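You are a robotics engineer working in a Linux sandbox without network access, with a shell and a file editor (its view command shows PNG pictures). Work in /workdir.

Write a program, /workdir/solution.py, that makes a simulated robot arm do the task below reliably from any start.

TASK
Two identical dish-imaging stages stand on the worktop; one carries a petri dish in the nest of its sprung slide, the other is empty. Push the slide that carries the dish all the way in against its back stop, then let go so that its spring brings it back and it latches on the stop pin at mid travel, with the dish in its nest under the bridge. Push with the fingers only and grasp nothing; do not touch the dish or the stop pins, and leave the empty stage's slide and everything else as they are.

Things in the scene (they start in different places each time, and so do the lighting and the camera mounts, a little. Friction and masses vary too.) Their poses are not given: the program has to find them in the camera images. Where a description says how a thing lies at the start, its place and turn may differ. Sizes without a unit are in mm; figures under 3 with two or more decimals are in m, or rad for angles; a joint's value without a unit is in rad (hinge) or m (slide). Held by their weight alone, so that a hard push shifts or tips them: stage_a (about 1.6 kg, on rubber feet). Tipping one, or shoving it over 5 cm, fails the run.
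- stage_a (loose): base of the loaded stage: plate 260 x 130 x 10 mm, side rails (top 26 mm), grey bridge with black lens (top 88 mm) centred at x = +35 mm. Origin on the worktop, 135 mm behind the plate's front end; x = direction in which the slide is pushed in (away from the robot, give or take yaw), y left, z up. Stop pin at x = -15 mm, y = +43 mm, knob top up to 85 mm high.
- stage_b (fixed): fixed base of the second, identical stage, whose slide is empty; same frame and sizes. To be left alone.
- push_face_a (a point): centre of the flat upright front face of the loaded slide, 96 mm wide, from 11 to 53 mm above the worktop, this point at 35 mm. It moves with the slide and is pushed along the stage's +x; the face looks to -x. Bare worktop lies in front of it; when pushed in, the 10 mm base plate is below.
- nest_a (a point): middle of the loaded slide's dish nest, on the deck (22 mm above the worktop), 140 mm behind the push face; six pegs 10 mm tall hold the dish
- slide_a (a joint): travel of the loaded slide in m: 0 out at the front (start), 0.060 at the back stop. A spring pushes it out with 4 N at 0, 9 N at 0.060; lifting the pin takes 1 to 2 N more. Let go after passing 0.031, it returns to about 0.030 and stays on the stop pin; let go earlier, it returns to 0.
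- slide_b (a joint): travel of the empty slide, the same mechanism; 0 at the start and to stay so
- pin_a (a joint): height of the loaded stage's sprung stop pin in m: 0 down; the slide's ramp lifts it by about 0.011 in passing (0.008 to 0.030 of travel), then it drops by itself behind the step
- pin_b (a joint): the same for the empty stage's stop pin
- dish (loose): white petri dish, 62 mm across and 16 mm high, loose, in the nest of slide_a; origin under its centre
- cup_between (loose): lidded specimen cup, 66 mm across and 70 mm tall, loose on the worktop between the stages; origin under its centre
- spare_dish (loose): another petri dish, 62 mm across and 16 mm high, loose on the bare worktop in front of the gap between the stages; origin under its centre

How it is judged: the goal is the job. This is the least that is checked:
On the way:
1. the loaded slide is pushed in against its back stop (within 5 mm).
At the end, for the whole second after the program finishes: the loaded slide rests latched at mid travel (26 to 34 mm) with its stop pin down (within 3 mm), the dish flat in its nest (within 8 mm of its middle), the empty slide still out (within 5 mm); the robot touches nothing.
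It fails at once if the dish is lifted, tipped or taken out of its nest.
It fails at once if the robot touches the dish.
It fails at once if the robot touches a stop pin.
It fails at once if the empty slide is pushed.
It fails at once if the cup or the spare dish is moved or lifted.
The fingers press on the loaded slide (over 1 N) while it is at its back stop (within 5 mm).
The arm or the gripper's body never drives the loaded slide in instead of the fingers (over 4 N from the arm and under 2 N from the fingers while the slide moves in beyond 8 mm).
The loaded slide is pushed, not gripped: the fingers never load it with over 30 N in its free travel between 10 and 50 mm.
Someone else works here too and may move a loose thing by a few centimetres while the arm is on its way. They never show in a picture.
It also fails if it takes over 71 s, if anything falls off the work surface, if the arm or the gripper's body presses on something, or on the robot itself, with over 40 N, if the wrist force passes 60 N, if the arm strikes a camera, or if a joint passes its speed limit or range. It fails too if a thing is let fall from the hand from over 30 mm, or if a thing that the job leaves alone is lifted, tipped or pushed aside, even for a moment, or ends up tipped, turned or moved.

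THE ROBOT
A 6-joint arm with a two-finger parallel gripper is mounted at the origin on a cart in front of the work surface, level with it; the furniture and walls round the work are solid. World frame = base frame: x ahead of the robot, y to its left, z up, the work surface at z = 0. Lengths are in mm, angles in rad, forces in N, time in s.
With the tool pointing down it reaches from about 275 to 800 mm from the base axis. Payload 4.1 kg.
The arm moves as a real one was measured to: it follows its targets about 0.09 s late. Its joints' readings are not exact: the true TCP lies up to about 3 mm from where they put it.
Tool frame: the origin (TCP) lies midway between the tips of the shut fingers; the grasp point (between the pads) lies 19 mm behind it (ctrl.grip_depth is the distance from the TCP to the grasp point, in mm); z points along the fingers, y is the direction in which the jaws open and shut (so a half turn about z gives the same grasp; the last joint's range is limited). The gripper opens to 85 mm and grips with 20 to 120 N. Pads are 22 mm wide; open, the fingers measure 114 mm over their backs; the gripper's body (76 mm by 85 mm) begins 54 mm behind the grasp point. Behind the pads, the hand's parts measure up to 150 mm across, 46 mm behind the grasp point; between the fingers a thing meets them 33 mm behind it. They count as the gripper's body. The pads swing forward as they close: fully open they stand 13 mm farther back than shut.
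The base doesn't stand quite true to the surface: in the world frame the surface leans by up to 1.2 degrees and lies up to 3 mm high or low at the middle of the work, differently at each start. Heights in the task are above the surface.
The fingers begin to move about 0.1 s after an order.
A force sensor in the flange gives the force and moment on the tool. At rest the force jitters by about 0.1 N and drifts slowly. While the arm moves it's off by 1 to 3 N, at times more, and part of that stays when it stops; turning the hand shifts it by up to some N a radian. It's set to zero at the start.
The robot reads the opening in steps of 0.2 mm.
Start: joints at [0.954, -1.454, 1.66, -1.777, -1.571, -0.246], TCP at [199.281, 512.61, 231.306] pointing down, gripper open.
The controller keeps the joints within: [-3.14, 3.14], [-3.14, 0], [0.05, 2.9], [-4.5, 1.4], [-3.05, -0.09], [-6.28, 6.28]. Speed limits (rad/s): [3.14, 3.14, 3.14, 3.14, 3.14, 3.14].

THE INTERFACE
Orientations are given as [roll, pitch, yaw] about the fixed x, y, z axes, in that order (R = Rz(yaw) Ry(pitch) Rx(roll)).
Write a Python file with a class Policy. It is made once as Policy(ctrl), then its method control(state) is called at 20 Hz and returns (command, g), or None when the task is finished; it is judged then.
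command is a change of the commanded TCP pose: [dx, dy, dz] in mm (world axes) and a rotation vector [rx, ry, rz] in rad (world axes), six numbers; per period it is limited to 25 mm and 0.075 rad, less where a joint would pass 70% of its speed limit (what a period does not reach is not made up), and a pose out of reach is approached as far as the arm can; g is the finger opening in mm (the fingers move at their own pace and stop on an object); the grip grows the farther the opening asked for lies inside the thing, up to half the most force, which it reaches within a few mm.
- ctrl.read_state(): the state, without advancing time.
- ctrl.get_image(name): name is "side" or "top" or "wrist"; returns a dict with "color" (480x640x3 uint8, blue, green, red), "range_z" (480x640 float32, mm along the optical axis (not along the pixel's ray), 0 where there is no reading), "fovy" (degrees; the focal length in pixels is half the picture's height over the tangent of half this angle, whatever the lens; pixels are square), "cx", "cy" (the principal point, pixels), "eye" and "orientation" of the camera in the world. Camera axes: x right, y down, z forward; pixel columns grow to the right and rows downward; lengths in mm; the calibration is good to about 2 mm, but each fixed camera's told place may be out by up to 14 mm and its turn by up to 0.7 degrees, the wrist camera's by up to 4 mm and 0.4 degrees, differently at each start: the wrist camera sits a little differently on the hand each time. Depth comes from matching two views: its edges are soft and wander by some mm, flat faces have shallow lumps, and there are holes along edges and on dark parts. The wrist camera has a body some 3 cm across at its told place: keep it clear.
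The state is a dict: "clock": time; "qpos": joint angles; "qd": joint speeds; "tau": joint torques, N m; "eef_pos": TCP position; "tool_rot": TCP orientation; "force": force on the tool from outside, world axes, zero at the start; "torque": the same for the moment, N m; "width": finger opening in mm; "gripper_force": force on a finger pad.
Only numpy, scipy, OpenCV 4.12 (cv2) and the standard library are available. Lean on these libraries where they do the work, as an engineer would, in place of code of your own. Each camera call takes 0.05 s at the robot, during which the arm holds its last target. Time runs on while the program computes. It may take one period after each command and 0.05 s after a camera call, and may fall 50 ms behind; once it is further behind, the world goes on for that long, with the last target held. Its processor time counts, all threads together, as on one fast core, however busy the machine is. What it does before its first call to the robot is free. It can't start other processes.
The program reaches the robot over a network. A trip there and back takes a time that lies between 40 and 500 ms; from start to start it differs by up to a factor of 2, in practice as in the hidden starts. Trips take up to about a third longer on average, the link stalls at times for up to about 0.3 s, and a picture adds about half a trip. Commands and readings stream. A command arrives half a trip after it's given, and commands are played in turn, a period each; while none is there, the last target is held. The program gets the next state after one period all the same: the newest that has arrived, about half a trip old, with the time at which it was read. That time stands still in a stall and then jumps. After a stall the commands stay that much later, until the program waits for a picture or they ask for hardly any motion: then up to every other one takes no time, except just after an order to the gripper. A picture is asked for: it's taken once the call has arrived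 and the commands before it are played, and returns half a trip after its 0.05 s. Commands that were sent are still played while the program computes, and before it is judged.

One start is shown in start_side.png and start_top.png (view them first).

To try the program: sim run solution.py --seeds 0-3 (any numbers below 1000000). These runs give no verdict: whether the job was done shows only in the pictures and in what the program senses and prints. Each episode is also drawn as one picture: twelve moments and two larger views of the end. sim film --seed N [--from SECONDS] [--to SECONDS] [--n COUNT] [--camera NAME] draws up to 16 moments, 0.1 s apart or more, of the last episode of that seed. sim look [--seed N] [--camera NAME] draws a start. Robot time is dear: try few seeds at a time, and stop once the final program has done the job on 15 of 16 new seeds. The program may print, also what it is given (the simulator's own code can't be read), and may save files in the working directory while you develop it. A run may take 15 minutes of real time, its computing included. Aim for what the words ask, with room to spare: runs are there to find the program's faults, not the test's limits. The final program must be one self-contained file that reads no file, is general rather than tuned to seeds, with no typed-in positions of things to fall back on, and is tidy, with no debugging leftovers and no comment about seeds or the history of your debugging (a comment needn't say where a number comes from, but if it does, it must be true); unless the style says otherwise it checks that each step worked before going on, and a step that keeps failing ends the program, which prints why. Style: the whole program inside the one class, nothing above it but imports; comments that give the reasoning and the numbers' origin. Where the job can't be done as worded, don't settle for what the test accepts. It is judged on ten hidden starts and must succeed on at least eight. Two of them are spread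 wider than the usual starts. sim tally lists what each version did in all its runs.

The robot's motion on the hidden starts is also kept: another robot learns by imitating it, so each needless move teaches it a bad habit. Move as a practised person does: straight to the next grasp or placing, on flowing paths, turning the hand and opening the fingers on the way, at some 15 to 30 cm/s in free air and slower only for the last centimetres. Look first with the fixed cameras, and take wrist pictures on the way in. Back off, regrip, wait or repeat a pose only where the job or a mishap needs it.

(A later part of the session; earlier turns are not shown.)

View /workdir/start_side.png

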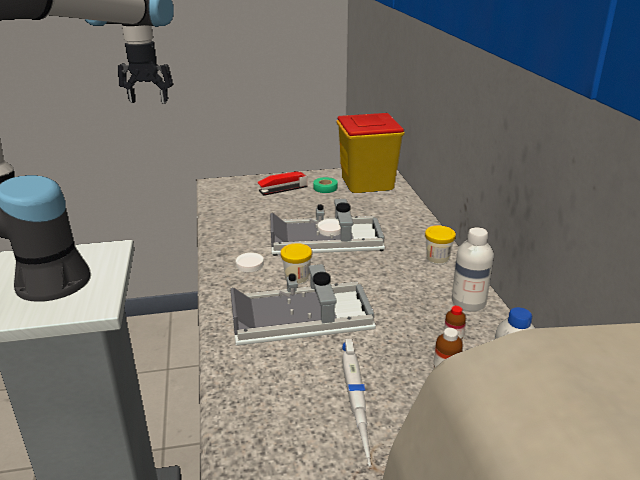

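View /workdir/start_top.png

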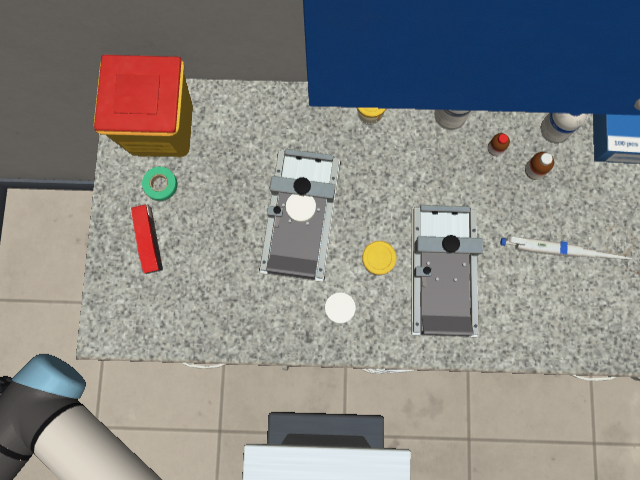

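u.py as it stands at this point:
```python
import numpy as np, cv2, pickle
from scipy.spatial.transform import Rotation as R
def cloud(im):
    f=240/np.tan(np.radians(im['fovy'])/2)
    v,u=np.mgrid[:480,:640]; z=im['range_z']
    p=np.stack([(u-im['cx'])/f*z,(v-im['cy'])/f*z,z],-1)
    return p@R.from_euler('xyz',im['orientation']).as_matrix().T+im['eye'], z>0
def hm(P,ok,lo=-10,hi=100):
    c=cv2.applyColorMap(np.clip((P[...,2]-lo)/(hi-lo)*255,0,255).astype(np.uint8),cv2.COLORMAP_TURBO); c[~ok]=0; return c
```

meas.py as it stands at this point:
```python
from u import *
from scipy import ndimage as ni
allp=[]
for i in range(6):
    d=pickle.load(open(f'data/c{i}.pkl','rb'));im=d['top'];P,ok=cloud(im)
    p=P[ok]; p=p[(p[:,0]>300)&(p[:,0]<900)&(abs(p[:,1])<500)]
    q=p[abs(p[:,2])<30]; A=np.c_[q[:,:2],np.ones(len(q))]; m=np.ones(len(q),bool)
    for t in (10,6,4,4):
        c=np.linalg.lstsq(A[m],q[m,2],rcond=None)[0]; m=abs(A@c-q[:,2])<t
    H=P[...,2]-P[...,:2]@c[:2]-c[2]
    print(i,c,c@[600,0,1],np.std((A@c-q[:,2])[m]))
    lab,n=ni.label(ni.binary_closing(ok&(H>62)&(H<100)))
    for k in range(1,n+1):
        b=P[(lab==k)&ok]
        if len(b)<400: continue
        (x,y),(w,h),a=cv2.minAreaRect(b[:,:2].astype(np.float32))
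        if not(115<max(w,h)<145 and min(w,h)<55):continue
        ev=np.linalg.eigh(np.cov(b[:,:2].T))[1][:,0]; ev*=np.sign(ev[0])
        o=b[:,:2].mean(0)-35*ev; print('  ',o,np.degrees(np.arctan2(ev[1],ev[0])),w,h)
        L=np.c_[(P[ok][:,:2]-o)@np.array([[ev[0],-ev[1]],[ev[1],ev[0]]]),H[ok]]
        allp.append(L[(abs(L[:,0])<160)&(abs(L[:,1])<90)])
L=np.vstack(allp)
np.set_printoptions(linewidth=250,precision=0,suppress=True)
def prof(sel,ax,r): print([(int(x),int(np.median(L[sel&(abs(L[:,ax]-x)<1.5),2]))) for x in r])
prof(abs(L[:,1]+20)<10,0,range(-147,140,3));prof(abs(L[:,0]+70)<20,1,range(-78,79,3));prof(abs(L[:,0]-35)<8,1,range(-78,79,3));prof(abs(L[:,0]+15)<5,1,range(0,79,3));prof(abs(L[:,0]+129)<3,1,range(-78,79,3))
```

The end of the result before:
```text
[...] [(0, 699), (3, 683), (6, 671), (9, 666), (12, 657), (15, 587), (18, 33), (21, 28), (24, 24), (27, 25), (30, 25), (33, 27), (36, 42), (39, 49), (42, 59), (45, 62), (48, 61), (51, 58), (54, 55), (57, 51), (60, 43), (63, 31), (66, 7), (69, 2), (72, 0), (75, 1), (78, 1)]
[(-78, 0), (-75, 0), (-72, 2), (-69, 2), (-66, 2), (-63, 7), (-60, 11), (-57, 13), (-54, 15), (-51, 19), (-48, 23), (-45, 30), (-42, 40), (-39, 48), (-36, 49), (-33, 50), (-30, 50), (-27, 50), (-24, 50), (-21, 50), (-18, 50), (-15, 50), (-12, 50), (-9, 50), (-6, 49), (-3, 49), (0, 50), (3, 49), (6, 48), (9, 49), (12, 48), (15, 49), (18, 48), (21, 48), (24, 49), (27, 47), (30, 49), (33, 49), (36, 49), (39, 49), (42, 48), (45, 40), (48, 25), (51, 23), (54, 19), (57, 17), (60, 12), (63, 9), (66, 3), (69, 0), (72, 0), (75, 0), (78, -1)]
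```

```bash
cd /workdir; sed -i 's/&(abs(L\[:,1\])<90)\]/\&(abs(L[:,1])<90)\&(L[:,2]<120)]/' meas.py; python3 meas.py | tail -5; python3 -c "
from u import *
for i in range(3):
    d=pickle.load(open(f'data/c{i}.pkl','rb'))
    for n in ('top','side'):
        im=d[n];P,ok=cloud(im);c=im['color'].astype(int)
        b=P[ok&(c[...,0]>c[...,2]+50)&(c[...,2]<30)&(P[...,2]>300)&(P[...,0]>400)]
        print(n,np.percentile(b,[1,50,99],axis=0).round())
"
```

```text
[(-147, 0), (-144, 0), (-141, 0), (-138, 1), (-135, 11), (-132, 38), (-129, 51), (-126, 51), (-123, 49), (-120, 45), (-117, 43), (-114, 39), (-111, 37), (-108, 34), (-105, 31), (-102, 28), (-99, 25), (-96, 23), (-93, 21), (-90, 22), (-87, 21), (-84, 21), (-81, 22), (-78, 22), (-75, 22), (-72, 22), (-69, 22), (-66, 22), (-63, 22), (-60, 23), (-57, 22), (-54, 22), (-51, 22), (-48, 22), (-45, 21), (-42, 22), (-39, 21), (-36, 21), (-33, 22), (-30, 21), (-27, 22), (-24, 23), (-21, 24), (-18, 24), (-15, 24), (-12, 23), (-9, 25), (-6, 24), (-3, 26), (0, 26), (3, 26), (6, 26), (9, 25), (12, 26), (15, 26), (18, 26), (21, 27), (24, 57), (27, 61), (30, 75), (33, 77), (36, 78), (39, 78), (42, 77), (45, 75), (48, 71), (51, 65), (54, 59), (57, 50), (60, 42), (63, 33), (66, 29), (69, 19), (72, 15), (75, 12), (78, 11), (81, 10), (84, 10), (87, 10), (90, 10), (93, 10), (96, 9), (99, 9), (102, 9), (105, 9), (108, 11), (111, 14), (114, 20), (117, 24), (120, 25), (123, 23), (126, 20), (129, 15), (132, 11), (135, 6), (138, 2)]
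[(-78, 0), (-75, 0), (-72, 1), (-69, 2), (-66, 3), (-63, 8), (-60, 18), (-57, 23), (-54, 25), (-51, 23), (-48, 23), (-45, 22), (-42, 22), (-39, 22), (-36, 22), (-33, 22), (-30, 22), (-27, 22), (-24, 22), (-21, 22), (-18, 22), (-15, 22), (-12, 22), (-9, 21), (-6, 22), (-3, 22), (0, 22), (3, 22), (6, 22), (9, 22), (12, 22), (15, 22), (18, 22), (21, 22), (24, 22), (27, 22), (30, 22), (33, 22), (36, 22), (39, 22), (42, 22), (45, 22), (48, 22), (51, 23), (54, 24), (57, 24), (60, 21), (63, 16), (66, 8), (69, 3), (72, 2), (75, 0), (78, 0)]
[(-78, 0), (-75, 0), (-72, 0), (-69, 1), (-66, 2), (-63, 26), (-60, 48), (-57, 70), (-54, 75), (-51, 75), (-48, 75), (-45, 75), (-42, 74), (-39, 74), (-36, 75), (-33, 74), (-30, 75), (-27, 74), (-24, 75), (-21, 75), (-18, 77), (-15, 80), (-12, 84), (-9, 86), (-6, 86), (-3, 86), (0, 86), (3, 86), (6, 87), (9, 86), (12, 84), (15, 81), (18, 77), (21, 75), (24, 75), (27, 74), (30, 74), (33, 74), (36, 74), (39, 73), (42, 74), (45, 74), (48, 74), (51, 75), (54, 75), (57, 73), (60, 59), (63, 21), (66, 6), (69, 4), (72, 2), (75, 0), (78, 0)]
[(0, 27), (3, 28), (6, 33), (9, 29), (12, 31), (15, 30), (18, 27), (21, 26), (24, 24), (27, 25), (30, 24), (33, 27), (36, 42), (39, 49), (42, 59), (45, 61), (48, 61), (51, 58), (54, 55), (57, 51), (60, 43), (63, 31), (66, 7), (69, 2), (72, 0), (75, 1), (78, 1)]
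[(-78, 0), (-75, 0), (-72, 2), (-69, 2), (-66, 2), (-63, 7), (-60, 11), (-57, 13), (-54, 15), (-51, 19), (-48, 23), (-45, 30), (-42, 40), (-39, 48), (-36, 49), (-33, 50), (-30, 50), (-27, 50), (-24, 50), (-21, 50), (-18, 50), (-15, 50), (-12, 50), (-9, 50), (-6, 49), (-3, 49), (0, 50), (3, 49), (6, 48), (9, 49), (12, 48), (15, 49), (18, 48), (21, 48), (24, 49), (27, 47), (30, 49), (33, 49), (36, 49), (39, 49), (42, 48), (45, 40), (48, 25), (51, 23), (54, 19), (57, 17), (60, 12), (63, 9), (66, 3), (69, 0), (72, 0), (75, 0), (78, -1)]
top [[ 604. -331.  584.]
 [ 607. -139.  728.]
 [ 614.   24.  823.]]
side [[ 599. -842.  559.]
 [ 601. -765.  587.]
 [ 615. -462.  619.]]
top [[ 585. -344.  585.]
 [ 588. -147.  728.]
 [ 594.   24.  824.]]
side [[ 590. -836.  564.]
 [ 592. -749.  597.]
 [ 603. -400.  638.]]
top [[ 600. -324.  567.]
 [ 603. -127.  700.]
 [ 608.   45.  790.]]
side [[ 613. -850.  568.]
 [ 615. -772.  599.]
 [ 621. -476.  640.]]
```

```bash
cd /workdir; cat > solution.py <<'E'
import cv2
import numpy as np
from scipy import ndimage, optimize
from scipy.spatial.transform import Rotation


class Policy:
    DT = 0.05
    FACE_X = -135.0
    STROKE = 60.0
    TILT = np.radians(20)
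    TIP_LEAD = 11 * np.cos(TILT)
    PUSH_Z = 35 - 11 * np.sin(TILT)
    ACCEL = 600.0
    GRID = (-170, 160, -90, 90)

    def __init__(self, ctrl):
        self.ctrl = ctrl
        self.base_map, self.slide_map, self.dish_map = self._stage_model()
        self.state = None
        self.steps = self._job()

    def control(self, state):
        self.state = state
        return next(self.steps, None)

    def _stage_model(self):
        x0, x1, y0, y1 = self.GRID
        x, y = np.mgrid[x0:x1 + 1, y0:y1 + 1].astype(float)

        def box(xa, xb, ya, yb, top):
            return np.clip(np.minimum(x - xa, xb - x) + .5, 0, 1) * np.clip(np.minimum(y - ya, yb - y) + .5, 0, 1) * top

        def disc(cx, cy, radius, top):
            return (np.hypot(x - cx, y - cy) < radius) * top

        base = np.max([box(-135, 125, -65, 65, 10), box(-133, 125, 49, 62, 26), box(-133, 125, -62, -49, 26),
                       box(114, 125, -50, 50, 28), box(20, 50, -62, 62, 75), disc(35, 0, 17, 88),
                       box(-25, -5, 36, 62, 56), disc(-15, 43, 7, 72)], axis=0)
        slide = box(-135, 62, -48, 48, np.interp(x, [-126, -95], [53, 22]))
        return base, slide, np.maximum(slide, disc(5, 0, 31, 38))

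    def _points(self, camera):
        image = self.ctrl.get_image(camera)
        depth = image["range_z"]
        focal = depth.shape[0] / 2 / np.tan(np.radians(image["fovy"]) / 2)
        step = 2 if camera == "wrist" else 1
        v, u = np.mgrid[:depth.shape[0]:step, :depth.shape[1]:step]
        z = depth[::step, ::step]
        keep = z > 0
        if camera == "wrist":
            keep &= cv2.dilate((keep & (z < 165)).astype(np.uint8), np.ones((13, 13), np.uint8)) == 0
        rays = np.column_stack([(u[keep] - image["cx"]) / focal, (v[keep] - image["cy"]) / focal, np.ones(keep.sum())])
        points = (rays * z[keep, None]) @ Rotation.from_euler("xyz", image["orientation"]).as_matrix().T + image["eye"]
        points = points[(points[:, 2] > -40) & (points[:, 2] < 125) & (np.hypot(points[:, 0], points[:, 1]) < 950) & (points[:, 0] > 250)]
        sample = points[::7]
        design = np.column_stack([sample[:, :2], np.ones(len(sample))])
        counts, edges = np.histogram(sample[:, 2], np.arange(-20, 18, 2))
        plane = np.array([0, 0, edges[counts.argmax()] + 1])
        for band in (8, 6, 5, 4, 3):
            near = abs(design @ plane - sample[:, 2]) < band
            plane = np.linalg.lstsq(design[near], sample[near, 2], rcond=None)[0]
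        points[:, 2] -= points[:, :2] @ plane[:2] + plane[2]
        return points, plane

    @staticmethod
    def _axes(yaw):
        return np.array([[np.cos(yaw), -np.sin(yaw)], [np.sin(yaw), np.cos(yaw)]])

    def _sample(self, height_map, x, y):
        return ndimage.map_coordinates(height_map, [x - self.GRID[0], y - self.GRID[2]], order=1)

    def _search(self, points, yaws, count):
        cell, half = 5.0, 32
        corner = points[:, :2].min(0) - cell * half
        index = ((points[:, :2] - corner) / cell + .5).astype(int)
        shape = tuple(index.max(0) + half + 1)
        flat = np.ravel_multi_index(index.T, shape)
        hits = np.bincount(flat, minlength=np.prod(shape))
        height = (np.bincount(flat, points[:, 2], hits.size) / np.maximum(hits, 1)).reshape(shape).astype(np.float32)
        seen = (hits > 0).reshape(shape).astype(np.float32)
        model = ndimage.gaussian_filter(np.maximum(self.base_map, self.slide_map), 3)
        offsets = np.moveaxis(np.mgrid[-half:half + 1, -half:half + 1], 0, -1) * cell
        gains = []
        for yaw in yaws:
            local = offsets @ self._axes(yaw)
            t = self._sample(model, local[..., 0], local[..., 1]).astype(np.float32)
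            gains.append(2 * cv2.matchTemplate(np.minimum(height, 90), t, cv2.TM_CCORR) - cv2.matchTemplate(seen, t * t, cv2.TM_CCORR))
        gains = np.array(gains)
        best, turn = gains.max(0), gains.argmax(0)
        peaks = np.argwhere(best == ndimage.maximum_filter(best, 25))
        peaks = sorted(peaks, key=lambda p: -best[tuple(p)])[:count]
        return [np.array([*(corner + (p + half) * cell), yaws[turn[tuple(p)]], 0.0]) for p in peaks]

    def _fit(self, points, guess, blurs, loaded):
        pose = guess
        for blur in blurs:
            base = ndimage.gaussian_filter(self.base_map, blur)
            slide = ndimage.gaussian_filter(self.dish_map if loaded else self.slide_map, blur)
            local = (points[:, :2] - pose[:2]) @ self._axes(pose[2])
            near = points[(abs(local[:, 0] + 5) < 145) & (abs(local[:, 1]) < 76)]
            near = near[::1 + len(near) // 5000]

            def misfit(p):
                x, y = ((near[:, :2] - p[:2]) @ self._axes(p[2])).T
                return np.maximum(self._sample(base, x, y), self._sample(slide, x - p[3], y)) - near[:, 2]

            fit = optimize.least_squares(misfit, pose, loss="soft_l1", f_scale=4, x_scale=[1, 1, .01, 1], max_nfev=12, ftol=1e-3)
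            pose = fit.x
        return pose, np.mean(abs(fit.fun) < 6)

    def _nest_height(self, points, pose):
        x, y = ((points[:, :2] - pose[:2]) @ self._axes(pose[2])).T
        inside = (np.hypot(x - 5 - pose[3], y) < 25) & (x < 14)
        return np.median(points[inside, 2]) if inside.sum() > 20 else np.nan

    def _place(self, x, z):
        xy = self.stage[:2] + self._axes(self.stage[2]) @ [x - self.TIP_LEAD, 0]
        return np.array([*xy, z + self.plane @ [*xy, 1]])

    def _hand(self):
        return Rotation.from_euler("xyz", [np.pi, -self.TILT, self.stage[2]])

    def _command(self, pos, rot):
        command = np.concatenate([pos - self.pos, (rot * self.rot.inv()).as_rotvec()])
        self.pos, self.rot = pos, rot
        return command, 0.0

    def _move(self, points, speed, v_start=0.0, v_end=0.0):
        from scipy.interpolate import BPoly
        curve = BPoly(np.array([self.pos, *points])[:, None], [0, 1])(np.linspace(0, 1, 400))
        s = np.concatenate([[0], np.cumsum(np.linalg.norm(np.diff(curve, axis=0), axis=1))])
        v = np.minimum(speed, np.sqrt(np.minimum(v_start ** 2 + 2 * self.ACCEL * s, v_end ** 2 + 2 * self.ACCEL * (s[-1] - s))))
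        t = np.concatenate([[0], np.cumsum(2 * np.diff(s) / (v[1:] + v[:-1]))])
        start, turn = self.rot, (self._hand() * self.rot.inv()).as_rotvec()
        for at in np.interp(np.linspace(0, t[-1], int(np.ceil(t[-1] / self.DT)) + 1)[1:], t, s):
            pos = np.array([np.interp(at, s, c) for c in curve.T])
            yield self._command(pos, Rotation.from_rotvec(turn * at / s[-1]) * start)

    def _job(self):
        self.pos = np.array(self.state["eef_pos"], float)
        self.rot = Rotation.from_euler("xyz", self.state["tool_rot"])
        points, self.plane = self._points("top")
        found = [self._fit(points, g, (5, 2.5), False) for g in self._search(points, np.radians(np.arange(-54, 55, 6)), 2)]
        nests = [self._nest_height(points, f[0]) for f in found]
        print(found, nests, self.plane)
        self.stage = found[int(np.argmax(nests))][0]
        yield from self._move([self._place(self.FACE_X - 35, 115)], 280)
        points, self.plane = self._points("wrist")
        g = self._search(points, self.stage[2] + np.radians(np.arange(-18, 19, 6)), 1)[0]
        self.stage, q = self._fit(points, g, (4, 1.5), True)
        print(g, self.stage, q, self._nest_height(points, self.stage), self.plane)
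        face = self.FACE_X + self.stage[3]
        yield from self._move([self._place(face - 35, self.PUSH_Z), self._place(face - 35, self.PUSH_Z), self._place(face - 10, self.PUSH_Z)], 150, v_end=40)
        yield from self._move([self._place(face + 55, self.PUSH_Z)], 40, 40, 5)
        yield from self._move([self._place(face + 65, self.PUSH_Z)], 5, 5)
        for _ in range(10):
            yield self._command(self.pos, self.rot)
        yield from self._move([self._place(face + 22, self.PUSH_Z)], 60, v_end=60)
        yield from self._move([self._place(face, self.PUSH_Z), self._place(face - 10, 130)], 200, 60)
        points, self.plane = self._points("wrist")
        g = self.stage + [0, 0, 0, 30]
        print(self._fit(points, g, (4, 1.5), True))
E
cat > mk.sh <<'E'
cat ${1:-solution.py} > dbg.py
cat >> dbg.py <<'X'

import pickle, time, os
_P = Policy
class Policy(_P):
    def __init__(s, ctrl):
        s.rec = dict(im=[], st=[])
        class C:
            def get_image(_, n):
                im = ctrl.get_image(n); s.rec['im'].append((n, im, len(s.rec['st']))); return im
            def read_state(_): return ctrl.read_state()
        super().__init__(C())
    def control(s, st):
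        t = time.process_time()
        r = super().control(st)
        s.rec['st'].append(dict(st, cmd=getattr(s,'pos',None), stage=getattr(s,'stage',None), plane=getattr(s,'plane',None), cpu=time.process_time()-t))
        if r is None:
            n = '%06d' % (int(abs(s.rec['im'][0][1]['eye'][0])*1e4) % 1000000)
            pickle.dump(s.rec, open(f'/workdir/data/r{n}.pkl', 'wb')); print('LOG', n, 'cpu', [round(x['cpu'],2) for x in s.rec['st'] if x['cpu']>.03])
        return r
X
E
python3 -c "
from u import *
import time, solution
for i in range(6):
    d=pickle.load(open(f'data/c{i}.pkl','rb'))
    class C:
        def get_image(s,n): return d[n]
    p=solution.Policy(C()); t=time.process_time(); p.control(d['st']); print(time.process_time()-t)
"
```

```text
[(array([ 6.38998780e+02,  1.98939299e+02, -2.26119280e-01, -9.20363356e-01]), np.float64(0.7031390134529149)), (array([ 5.76228390e+02, -2.44607954e+02,  4.01907656e-02, -2.04471057e+00]), np.float64(0.7847100175746925))] [np.float64(38.47048819968171), np.float64(24.288397986001073)] [-3.11513700e-03  1.20339041e-02  8.61836650e+00]
0.43983655200000005
[(array([ 5.88583180e+02, -1.63681108e+02,  1.97785367e-01, -1.63742274e+00]), np.float64(0.7379991932230738)), (array([ 6.32640839e+02,  1.85872453e+02, -1.44853624e-01, -2.79605817e+00]), np.float64(0.750256937307297))] [np.float64(37.764972321004365), np.float64(19.528173350550716)] [ 1.81978613e-02 -2.25051219e-03 -6.80267240e+00]
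0.43205635200000003
[(array([ 6.20673134e+02, -1.35666196e+02,  4.67485772e-01, -3.73587584e+00]), np.float64(0.7474929803449659)), (array([ 5.91118891e+02,  1.62548587e+02, -4.78382603e-02,  2.29946430e-01]), np.float64(0.7840472673559823))] [np.float64(39.797336006770124), np.float64(20.835479326095008)] [-0.01791346  0.00790988  2.78083324]
0.4032058319999998
[(array([ 6.26995149e+02,  1.11002943e+02, -5.06024430e-01, -2.90443808e+00]), np.float64(0.6970136872666943)), (array([ 6.21382961e+02, -2.47714783e+02, -4.47060908e-01, -4.58373777e+00]), np.float64(0.7849822212926166))] [np.float64(38.0762584110258), np.float64(20.4416921742541)] [0.00745449 0.01754812 3.3050587 ]
0.47195370300000006
[(array([ 5.97672713e+02,  1.84176881e+02, -1.32331279e-01, -9.60647787e-01]), np.float64(0.7239047339017936)), (array([ 6.09964654e+02, -7.28551409e+01, -1.99289918e-03, -2.48931487e+00]), np.float64(0.7876712328767124))] [np.float64(36.394510321415126), np.float64(21.11485689567295)] [-1.42581181e-02 -6.87024454e-04 -1.08174772e+00]
0.43705903700000004
[(array([ 6.48739651e+02, -1.72729678e+02, -1.44987537e-01, -3.05593665e+00]), np.float64(0.6865323435843054)), (array([ 5.90550257e+02,  1.24845752e+02, -3.31772232e-01, -3.25980819e+00]), np.float64(0.7734326505276226))] [np.float64(37.83499356077811), np.float64(22.27014039588515)] [ 5.00208141e-04  1.67491685e-02 -6.33992102e+00]
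0.4574598510000003
```

```bash
cd /workdir; sh mk.sh; sim run dbg.py --seeds 0-1; ls pics data
```

```text
seed 0: ran (11.76 s, 0.1 s of it while the program computed)
  peaks (forces smoothed over 0.04 s; joint_speed as a share of its limit): {'wrist_N': 12.66, 'joint_speed': 0.19}
  printed:
    [(array([ 6.38998780e+02,  1.98939299e+02, -2.26119280e-01, -9.20363356e-01]), np.float64(0.7031390134529149)), (array([ 5.76228390e+02, -2.44607954e+02,  4.01907656e-02, -2.04471057e+00]), np.float64(0.7847100175746925))] [np.float64(38.47048819968171), np.float64(24.288397986001073)] [-3.11513700e-03  1.20339041e-02  8.61836650e+00]
    [ 6.31802076e+02  2.02901439e+02 -2.26119280e-01  0.00000000e+00] [ 6.46313360e+02  2.00436041e+02 -1.86974572e-01 -1.91965062e+01] 0.8679295624332978 38.69940600727981 [1.40714133e-03 1.57152928e-02 1.94727727e+00]
    (array([ 6.45300217e+02,  2.00476481e+02, -1.86536246e-01,  1.11861415e+01]), np.float64(0.7142857142857143))
    LOG 953083 cpu [0.13, 0.05]
seed 1: ran (13.26 s, 0.09 s of it while the program computed)
  peaks (forces smoothed over 0.04 s; joint_speed as a share of its limit): {'wrist_N': 10.6, 'joint_speed': 0.3}
  printed:
    [(array([ 6.20673134e+02, -1.35666196e+02,  4.67485772e-01, -3.73587584e+00]), np.float64(0.7474929803449659)), (array([ 5.91118891e+02,  1.62548587e+02, -4.78382603e-02,  2.29946430e-01]), np.float64(0.7840472673559823))] [np.float64(39.797336006770124), np.float64(20.835479326095008)] [-0.01791346  0.00790988  2.78083324]
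    [ 6.26670978e+02 -1.51419978e+02  4.67485772e-01  0.00000000e+00] [ 6.27232816e+02 -1.50497167e+02  4.81776122e-01 -1.60693284e+00] 0.8801810385898047 38.82760211314869 [-1.40287991e-02 -3.87846596e-03  7.47937460e+00]
    (array([ 6.64535856e+02, -1.31861873e+02,  4.71451181e-01, -1.03059235e+00]), np.float64(0.8795379537953796))
    LOG 068314 cpu [0.13, 0.05, 0.05]
seed 0 drawn, picture: /workdir/pics/film_8_0.png
seed 1 drawn, picture: /workdir/pics/film_8_1.png
2 run
data:
c0.pkl
c1.pkl
c2.pkl
c3.pkl
c4.pkl
c5.pkl
r068314.pkl
r953083.pkl

pics:
film_8_0.png
film_8_1.png
look_1.png
look_2.png
look_3.png
look_4.png
look_5.png
look_6.png
look_7.png
look_8.png
```

View /workdir/pics/film_8_1.png

```bash
cd /workdir; cat > show.py <<'E'
from u import *
import sys
rows=[]
for n in sys.argv[1:]:
    r=pickle.load(open(f'data/r{n}.pkl','rb'))
    for name,im,k in r['im']:
        if name=='wrist': rows.append(np.hstack([im['color'],hm(*cloud(im))]))
if len(rows)%2: rows.append(rows[0]*0)
cv2.imwrite('m.png',cv2.resize(np.vstack([np.hstack(rows[i:i+2]) for i in range(0,len(rows),2)]),None,fx=.78,fy=.78))
E
cat > tr.py <<'E'
from u import *
import sys
r=pickle.load(open(f'data/r{sys.argv[1]}.pkl','rb'))
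k=[k for n,im,k in r['im'] if n=='wrist'][0]
sg=r['st'][k+1]['stage'];ax=np.array([np.cos(sg[2]),np.sin(sg[2]),0]);ay=np.array([-ax[1],ax[0],0]);o=np.r_[sg[:2],0]
for s in r['st'][k-3:]:
    f=lambda p:(p-o)@ax+10.34+135-sg[3]
    print('%.2f cmd %.1f x %.2f z %.1f  F %.2f %.2f %.2f w %.1f gf %.1f'%(s['clock'],f(s['cmd']),f(s['eef_pos']),s['eef_pos'][2],-s['force']@ax,s['force']@ay,s['force'][2],s['width'],s['gripper_force']))
E
python3 show.py 953083 068314; python3 tr.py 953083
```

View /workdir/m.png

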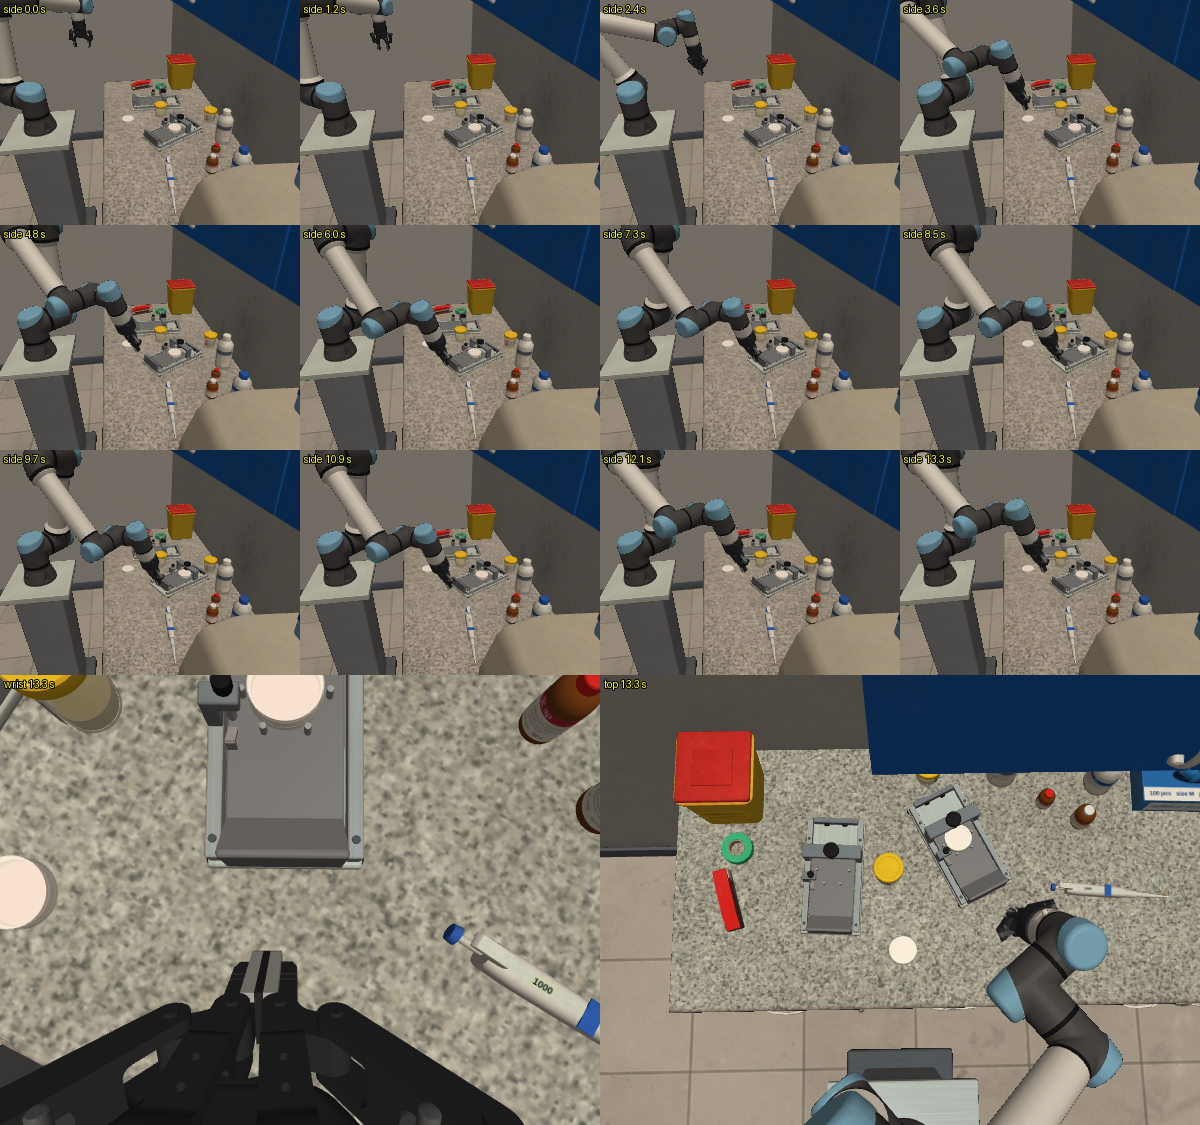

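```text
2.23 cmd -24.9 x -104.04 z 153.0  F -3.65 -1.92 1.37 w 0.0 gf 0.0
2.28 cmd -23.2 x -93.21 z 149.3  F -4.90 -1.19 1.52 w 0.0 gf 0.0
2.34 cmd -22.6 x -80.58 z 145.0  F -5.06 -2.35 0.74 w 0.0 gf 0.0
2.38 cmd -22.7 x -73.54 z 142.6  F -3.75 -3.76 1.22 w 0.0 gf 0.0
3.02 cmd -23.0 x -22.58 z 125.0  F -4.91 -4.81 1.89 w 0.0 gf 0.0
3.03 cmd -23.5 x -22.57 z 125.0  F -5.10 -4.69 1.38 w 0.0 gf 0.0
3.08 cmd -24.2 x -22.57 z 125.1  F -5.14 -4.62 1.52 w 0.0 gf 0.0
3.18 cmd -25.1 x -22.57 z 125.1  F -5.13 -4.56 1.44 w 0.0 gf 0.0
3.20 cmd -26.1 x -22.58 z 125.1  F -5.04 -4.64 1.73 w 0.0 gf 0.0
3.25 cmd -27.1 x -22.57 z 125.1  F -5.22 -4.57 1.74 w 0.0 gf 0.0
3.33 cmd -28.1 x -22.59 z 125.1  F -5.17 -4.54 1.66 w 0.0 gf 0.0
3.34 cmd -28.9 x -22.57 z 125.0  F -5.14 -4.58 1.82 w 0.0 gf 0.0
3.38 cmd -29.8 x -22.58 z 124.9  F -5.02 -4.78 1.81 w 0.0 gf 0.0
3.48 cmd -30.4 x -22.70 z 123.7  F -4.82 -4.25 2.71 w 0.0 gf 0.0
3.53 cmd -30.7 x -23.05 z 120.9  F -5.05 -3.74 2.08 w 0.0 gf 0.0
3.58 cmd -30.4 x -23.55 z 117.1  F -5.14 -4.52 2.62 w 0.0 gf 0.0
3.60 cmd -28.1 x -23.77 z 115.5  F -4.71 -4.72 1.62 w 0.0 gf 0.0
3.65 cmd -22.3 x -24.60 z 109.7  F -4.75 -4.36 1.90 w 0.0 gf 0.0
3.73 cmd -16.8 x -26.24 z 98.1  F -5.15 -4.20 1.39 w 0.0 gf 0.0
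3.78 cmd -12.7 x -27.25 z 90.8  F -5.23 -5.03 2.36 w 0.0 gf 0.0
3.83 cmd -10.0 x -28.20 z 83.5  F -5.26 -4.79 2.33 w 0.0 gf 0.0
3.86 cmd -8.1 x -28.63 z 79.9  F -4.95 -4.79 2.08 w 0.0 gf 0.0
3.91 cmd -6.1 x -29.46 z 72.5  F -5.46 -3.96 1.36 w 0.0 gf 0.0
3.98 cmd -4.2 x -30.26 z 62.8  F -4.87 -4.55 1.66 w 0.0 gf 0.0
4.03 cmd -2.2 x -30.44 z 55.5  F -4.89 -3.31 0.83 w 0.0 gf 0.0
4.08 cmd -0.3 x -30.26 z 49.8  F -4.38 -4.43 2.40 w 0.0 gf 0.0
4.14 cmd 1.7 x -27.19 z 43.0  F -3.92 -4.88 0.98 w 0.0 gf 0.0
4.17 cmd 3.6 x -25.12 z 40.9  F -3.89 -4.72 0.26 w 0.0 gf 0.0
4.22 cmd 5.5 x -20.22 z 38.4  F -5.89 -4.44 1.31 w 0.0 gf 0.0
4.28 cmd 7.5 x -14.88 z 37.6  F -5.81 -4.36 1.55 w 0.0 gf 0.0
4.33 cmd 9.4 x -11.50 z 37.4  F -4.56 -4.40 0.82 w 0.0 gf 0.0
4.37 cmd 11.4 x -9.39 z 37.5  F -4.31 -4.62 0.70 w 0.0 gf 0.0
4.43 cmd 13.3 x -6.61 z 37.5  F -4.48 -3.95 1.29 w 0.0 gf 0.0
4.48 cmd 15.2 x -4.65 z 37.5  F -4.66 -4.05 1.72 w 0.0 gf 0.0
4.49 cmd 17.2 x -4.30 z 37.5  F -4.87 -4.16 1.62 w 0.0 gf 0.0
4.54 cmd 19.1 x -2.39 z 37.5  F -4.80 -4.19 1.88 w 0.0 gf 0.0
4.64 cmd 21.1 x 1.51 z 37.5  F -4.72 -4.68 1.56 w 0.0 gf 0.0
4.68 cmd 23.0 x 3.13 z 37.5  F -4.22 -4.91 1.95 w 0.0 gf 0.0
4.73 cmd 25.0 x 5.01 z 37.5  F 1.11 -5.10 3.65 w 0.0 gf 2.7
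4.78 cmd 26.9 x 6.45 z 37.4  F 0.83 -5.92 4.81 w 0.0 gf 2.7
4.84 cmd 28.8 x 9.00 z 37.4  F 0.91 -5.60 4.98 w 0.0 gf 2.8
4.89 cmd 30.8 x 10.93 z 37.4  F 0.97 -5.70 4.64 w 0.0 gf 2.9
4.93 cmd 32.7 x 12.51 z 37.3  F 3.41 -5.57 5.78 w 0.0 gf 4.2
4.97 cmd 34.7 x 14.06 z 37.3  F 2.33 -6.58 5.36 w 0.0 gf 3.3
5.03 cmd 36.6 x 16.01 z 37.3  F 3.43 -6.81 5.97 w 0.0 gf 4.0
5.08 cmd 38.5 x 18.24 z 37.3  F 4.85 -7.32 7.37 w 0.0 gf 4.8
5.13 cmd 40.5 x 20.13 z 37.3  F 6.74 -8.12 7.94 w 0.0 gf 5.5
5.18 cmd 42.4 x 22.12 z 37.3  F 3.32 -8.15 6.51 w 0.0 gf 3.8
5.22 cmd 44.4 x 23.79 z 37.3  F 3.03 -7.49 6.55 w 0.0 gf 3.8
5.25 cmd 46.3 x 24.70 z 37.3  F 7.24 -9.03 8.45 w 0.0 gf 5.9
5.30 cmd 48.3 x 26.67 z 37.3  F 3.27 -7.70 6.61 w 0.0 gf 4.6
5.38 cmd 50.2 x 29.90 z 37.3  F 1.56 -7.29 6.05 w 0.0 gf 3.0
5.43 cmd 52.1 x 31.97 z 37.3  F 0.77 -7.66 4.52 w 0.0 gf 3.0
5.47 cmd 54.1 x 33.58 z 37.3  F -0.69 -7.27 4.49 w 0.0 gf 2.0
5.53 cmd 55.0 x 35.49 z 37.3  F 2.75 -8.59 6.46 w 0.0 gf 3.8
5.58 cmd 55.2 x 37.74 z 37.3  F 3.34 -8.37 6.48 w 0.0 gf 3.9
5.64 cmd 55.5 x 40.00 z 37.3  F 3.75 -8.40 6.33 w 0.0 gf 4.0
5.69 cmd 55.7 x 41.93 z 37.3  F 3.45 -9.08 6.76 w 0.0 gf 4.1
5.73 cmd 56.0 x 43.54 z 37.2  F 2.85 -9.17 7.68 w 0.0 gf 4.2
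5.78 cmd 56.2 x 45.49 z 37.3  F 3.60 -9.16 7.07 w 0.0 gf 4.3
5.79 cmd 56.5 x 45.81 z 37.3  F 3.47 -9.18 7.14 w 0.0 gf 4.3
5.84 cmd 56.7 x 47.74 z 37.2  F 3.38 -9.00 6.85 w 0.0 gf 4.3
5.92 cmd 57.0 x 50.98 z 37.3  F 3.65 -9.62 7.50 w 0.0 gf 4.5
5.99 cmd 57.2 x 53.28 z 37.2  F 3.53 -8.83 7.17 w 0.0 gf 4.4
6.04 cmd 57.4 x 54.33 z 37.3  F 3.47 -9.24 7.04 w 0.0 gf 4.3
6.08 cmd 57.7 x 54.78 z 37.3  F 3.69 -8.74 6.57 w 0.0 gf 4.2
6.12 cmd 57.9 x 55.05 z 37.3  F 3.76 -8.95 6.80 w 0.0 gf 4.2
6.17 cmd 58.2 x 55.31 z 37.3  F 3.75 -9.05 6.97 w 0.0 gf 4.2
6.22 cmd 58.4 x 55.52 z 37.3  F 3.61 -9.45 6.86 w 0.0 gf 4.2
6.27 cmd 58.7 x 55.77 z 37.3  F 3.63 -9.61 6.63 w 0.0 gf 4.2
6.32 cmd 58.9 x 56.01 z 37.3  F 3.64 -9.32 6.78 w 0.0 gf 4.3
6.37 cmd 59.2 x 56.24 z 37.3  F 3.64 -9.31 6.89 w 0.0 gf 4.3
6.39 cmd 59.4 x 56.37 z 37.3  F 3.48 -9.51 7.00 w 0.0 gf 4.3
6.44 cmd 59.6 x 56.61 z 37.3  F 3.79 -9.20 6.88 w 0.0 gf 4.3
6.53 cmd 59.9 x 57.01 z 37.3  F 3.87 -9.55 6.92 w 0.0 gf 4.3
6.59 cmd 60.1 x 57.35 z 37.3  F 3.87 -9.30 7.05 w 0.0 gf 4.3
6.62 cmd 60.4 x 57.53 z 37.3  F 4.20 -9.49 7.33 w 0.0 gf 4.3
6.67 cmd 60.6 x 57.76 z 37.3  F 4.02 -9.29 7.42 w 0.0 gf 4.3
6.73 cmd 60.9 x 58.03 z 37.3  F 3.73 -9.37 7.34 w 0.0 gf 4.3
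6.78 cmd 61.1 x 58.27 z 37.3  F 4.36 -9.32 7.28 w 0.0 gf 4.3
6.83 cmd 61.4 x 58.53 z 37.3  F 4.53 -9.33 7.18 w 0.0 gf 4.4
6.88 cmd 61.6 x 58.71 z 37.2  F 4.38 -9.43 7.12 w 0.0 gf 4.4
6.92 cmd 61.8 x 58.97 z 37.3  F 4.47 -9.05 7.20 w 0.0 gf 4.4
6.98 cmd 62.1 x 59.26 z 37.3  F 4.55 -9.37 7.39 w 0.0 gf 4.4
7.03 cmd 62.3 x 59.49 z 37.2  F 4.17 -9.95 7.08 w 0.0 gf 4.4
7.08 cmd 62.6 x 59.74 z 37.3  F 4.22 -9.57 7.06 w 0.0 gf 4.4
7.13 cmd 62.8 x 59.99 z 37.3  F 4.79 -9.52 7.37 w 0.0 gf 4.4
7.18 cmd 63.1 x 60.24 z 37.3  F 4.76 -9.36 7.53 w 0.0 gf 4.4
7.22 cmd 63.3 x 60.43 z 37.2  F 4.45 -9.41 7.40 w 0.0 gf 4.4
7.27 cmd 63.6 x 60.67 z 37.3  F 4.68 -9.38 7.20 w 0.0 gf 4.4
7.32 cmd 63.8 x 60.87 z 37.2  F 4.22 -9.79 7.23 w 0.0 gf 4.5
7.38 cmd 64.1 x 61.24 z 37.3  F 4.02 -10.09 7.33 w 0.0 gf 4.5
7.44 cmd 64.3 x 61.49 z 37.2  F 4.32 -10.02 7.09 w 0.0 gf 4.5
7.49 cmd 64.5 x 61.75 z 37.3  F 4.05 -9.92 7.35 w 0.0 gf 4.5
7.53 cmd 64.8 x 61.89 z 37.2  F 3.86 -9.87 7.25 w 0.0 gf 4.5
7.58 cmd 65.0 x 62.14 z 37.3  F 3.94 -9.68 7.29 w 0.0 gf 4.5
7.60 cmd 65.0 x 62.26 z 37.2  F 3.89 -9.85 7.31 w 0.0 gf 4.5
7.65 cmd 65.0 x 62.52 z 37.3  F 3.81 -9.93 7.36 w 0.0 gf 4.5
7.73 cmd 65.0 x 62.91 z 37.2  F 3.84 -9.46 7.31 w 0.0 gf 4.5
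7.77 cmd 65.0 x 63.08 z 37.2  F 3.72 -9.63 7.22 w 0.0 gf 4.5
7.82 cmd 65.0 x 63.34 z 37.2  F 3.82 -9.50 7.28 w 0.0 gf 4.5
7.88 cmd 65.0 x 63.62 z 37.3  F 3.79 -9.50 7.26 w 0.0 gf 4.6
7.93 cmd 65.0 x 63.89 z 37.2  F 3.60 -9.55 7.28 w 0.0 gf 4.6
7.98 cmd 65.0 x 64.14 z 37.2  F 3.88 -10.06 7.34 w 0.0 gf 4.6
8.03 cmd 65.0 x 64.37 z 37.2  F 4.03 -10.16 7.52 w 0.0 gf 4.6
8.09 cmd 65.0 x 64.57 z 37.2  F 3.80 -9.57 7.67 w 0.0 gf 4.6
8.14 cmd 64.3 x 64.66 z 37.2  F 3.76 -9.78 7.84 w 0.0 gf 4.5
8.19 cmd 62.2 x 64.68 z 37.3  F 3.65 -9.76 7.80 w 0.0 gf 4.5
8.24 cmd 59.4 x 64.67 z 37.2  F 3.86 -9.89 7.82 w 0.0 gf 4.5
8.27 cmd 56.5 x 64.68 z 37.3  F 3.88 -9.70 7.65 w 0.0 gf 4.5
8.32 cmd 53.6 x 64.68 z 37.3  F 3.73 -9.75 7.66 w 0.0 gf 4.5
8.38 cmd 50.8 x 64.68 z 37.3  F 3.62 -9.96 7.19 w 0.0 gf 4.5
8.43 cmd 47.9 x 64.67 z 37.2  F 3.62 -10.07 7.50 w 0.0 gf 4.5
8.47 cmd 45.0 x 64.68 z 37.3  F 3.72 -10.08 7.84 w 0.0 gf 4.5
8.53 cmd 42.1 x 64.66 z 37.3  F 3.26 -9.71 7.47 w 0.0 gf 4.3
8.58 cmd 39.3 x 64.30 z 37.3  F 2.28 -9.20 6.67 w 0.0 gf 4.0
8.63 cmd 36.4 x 63.08 z 37.2  F 1.63 -9.75 5.74 w 0.0 gf 3.7
8.69 cmd 33.5 x 60.56 z 37.2  F 1.68 -9.21 5.96 w 0.0 gf 3.4
8.73 cmd 30.6 x 58.33 z 37.3  F 0.57 -8.64 6.00 w 0.0 gf 3.3
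8.78 cmd 27.8 x 55.96 z 37.2  F 0.01 -8.70 5.38 w 0.0 gf 3.2
8.82 cmd 24.9 x 53.10 z 37.2  F 1.09 -8.27 4.75 w 0.0 gf 3.1
8.88 cmd 22.0 x 50.24 z 37.3  F 0.86 -8.32 4.59 w 0.0 gf 3.0
8.93 cmd 18.4 x 46.88 z 37.3  F 1.30 -8.39 5.07 w 0.0 gf 2.8
8.98 cmd 14.1 x 44.07 z 37.3  F 0.88 -8.58 5.59 w 0.0 gf 2.8
9.03 cmd 10.0 x 41.46 z 37.3  F 0.10 -8.57 5.20 w 0.0 gf 2.7
9.07 cmd 6.3 x 39.17 z 37.3  F 0.07 -8.21 4.66 w 0.0 gf 2.5
9.12 cmd 3.0 x 36.34 z 37.3  F -0.37 -7.12 4.82 w 0.0 gf 2.4
9.14 cmd 0.3 x 35.38 z 37.3  F -0.72 -6.83 4.55 w 0.0 gf 2.4
9.18 cmd -2.0 x 33.52 z 37.3  F -5.63 -4.15 2.13 w 0.0 gf 0.0
9.23 cmd -3.9 x 30.33 z 37.5  F -4.88 -4.43 1.73 w 0.0 gf 0.0
9.28 cmd -5.5 x 27.47 z 37.5  F -5.45 -4.42 2.31 w 0.0 gf 0.0
9.38 cmd -6.9 x 21.42 z 37.7  F -5.95 -3.98 0.74 w 0.0 gf 0.0
9.42 cmd -8.0 x 18.96 z 38.4  F -5.43 -4.88 0.74 w 0.0 gf 0.0
9.45 cmd -8.7 x 16.29 z 39.7  F -5.24 -4.41 0.61 w 0.0 gf 0.0
9.53 cmd -9.3 x 10.21 z 46.3  F -5.31 -4.27 0.30 w 0.0 gf 0.0
9.57 cmd -9.7 x 6.57 z 53.2  F -4.81 -4.29 0.75 w 0.0 gf 0.0
9.62 cmd -9.9 x 3.32 z 61.7  F -5.99 -3.89 1.50 w 0.0 gf 0.0
9.68 cmd -10.0 x 0.61 z 71.0  F -5.41 -5.39 2.07 w 0.0 gf 0.0
9.74 cmd -10.0 x -2.30 z 83.8  F -4.70 -4.21 1.37 w 0.0 gf 0.0
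```

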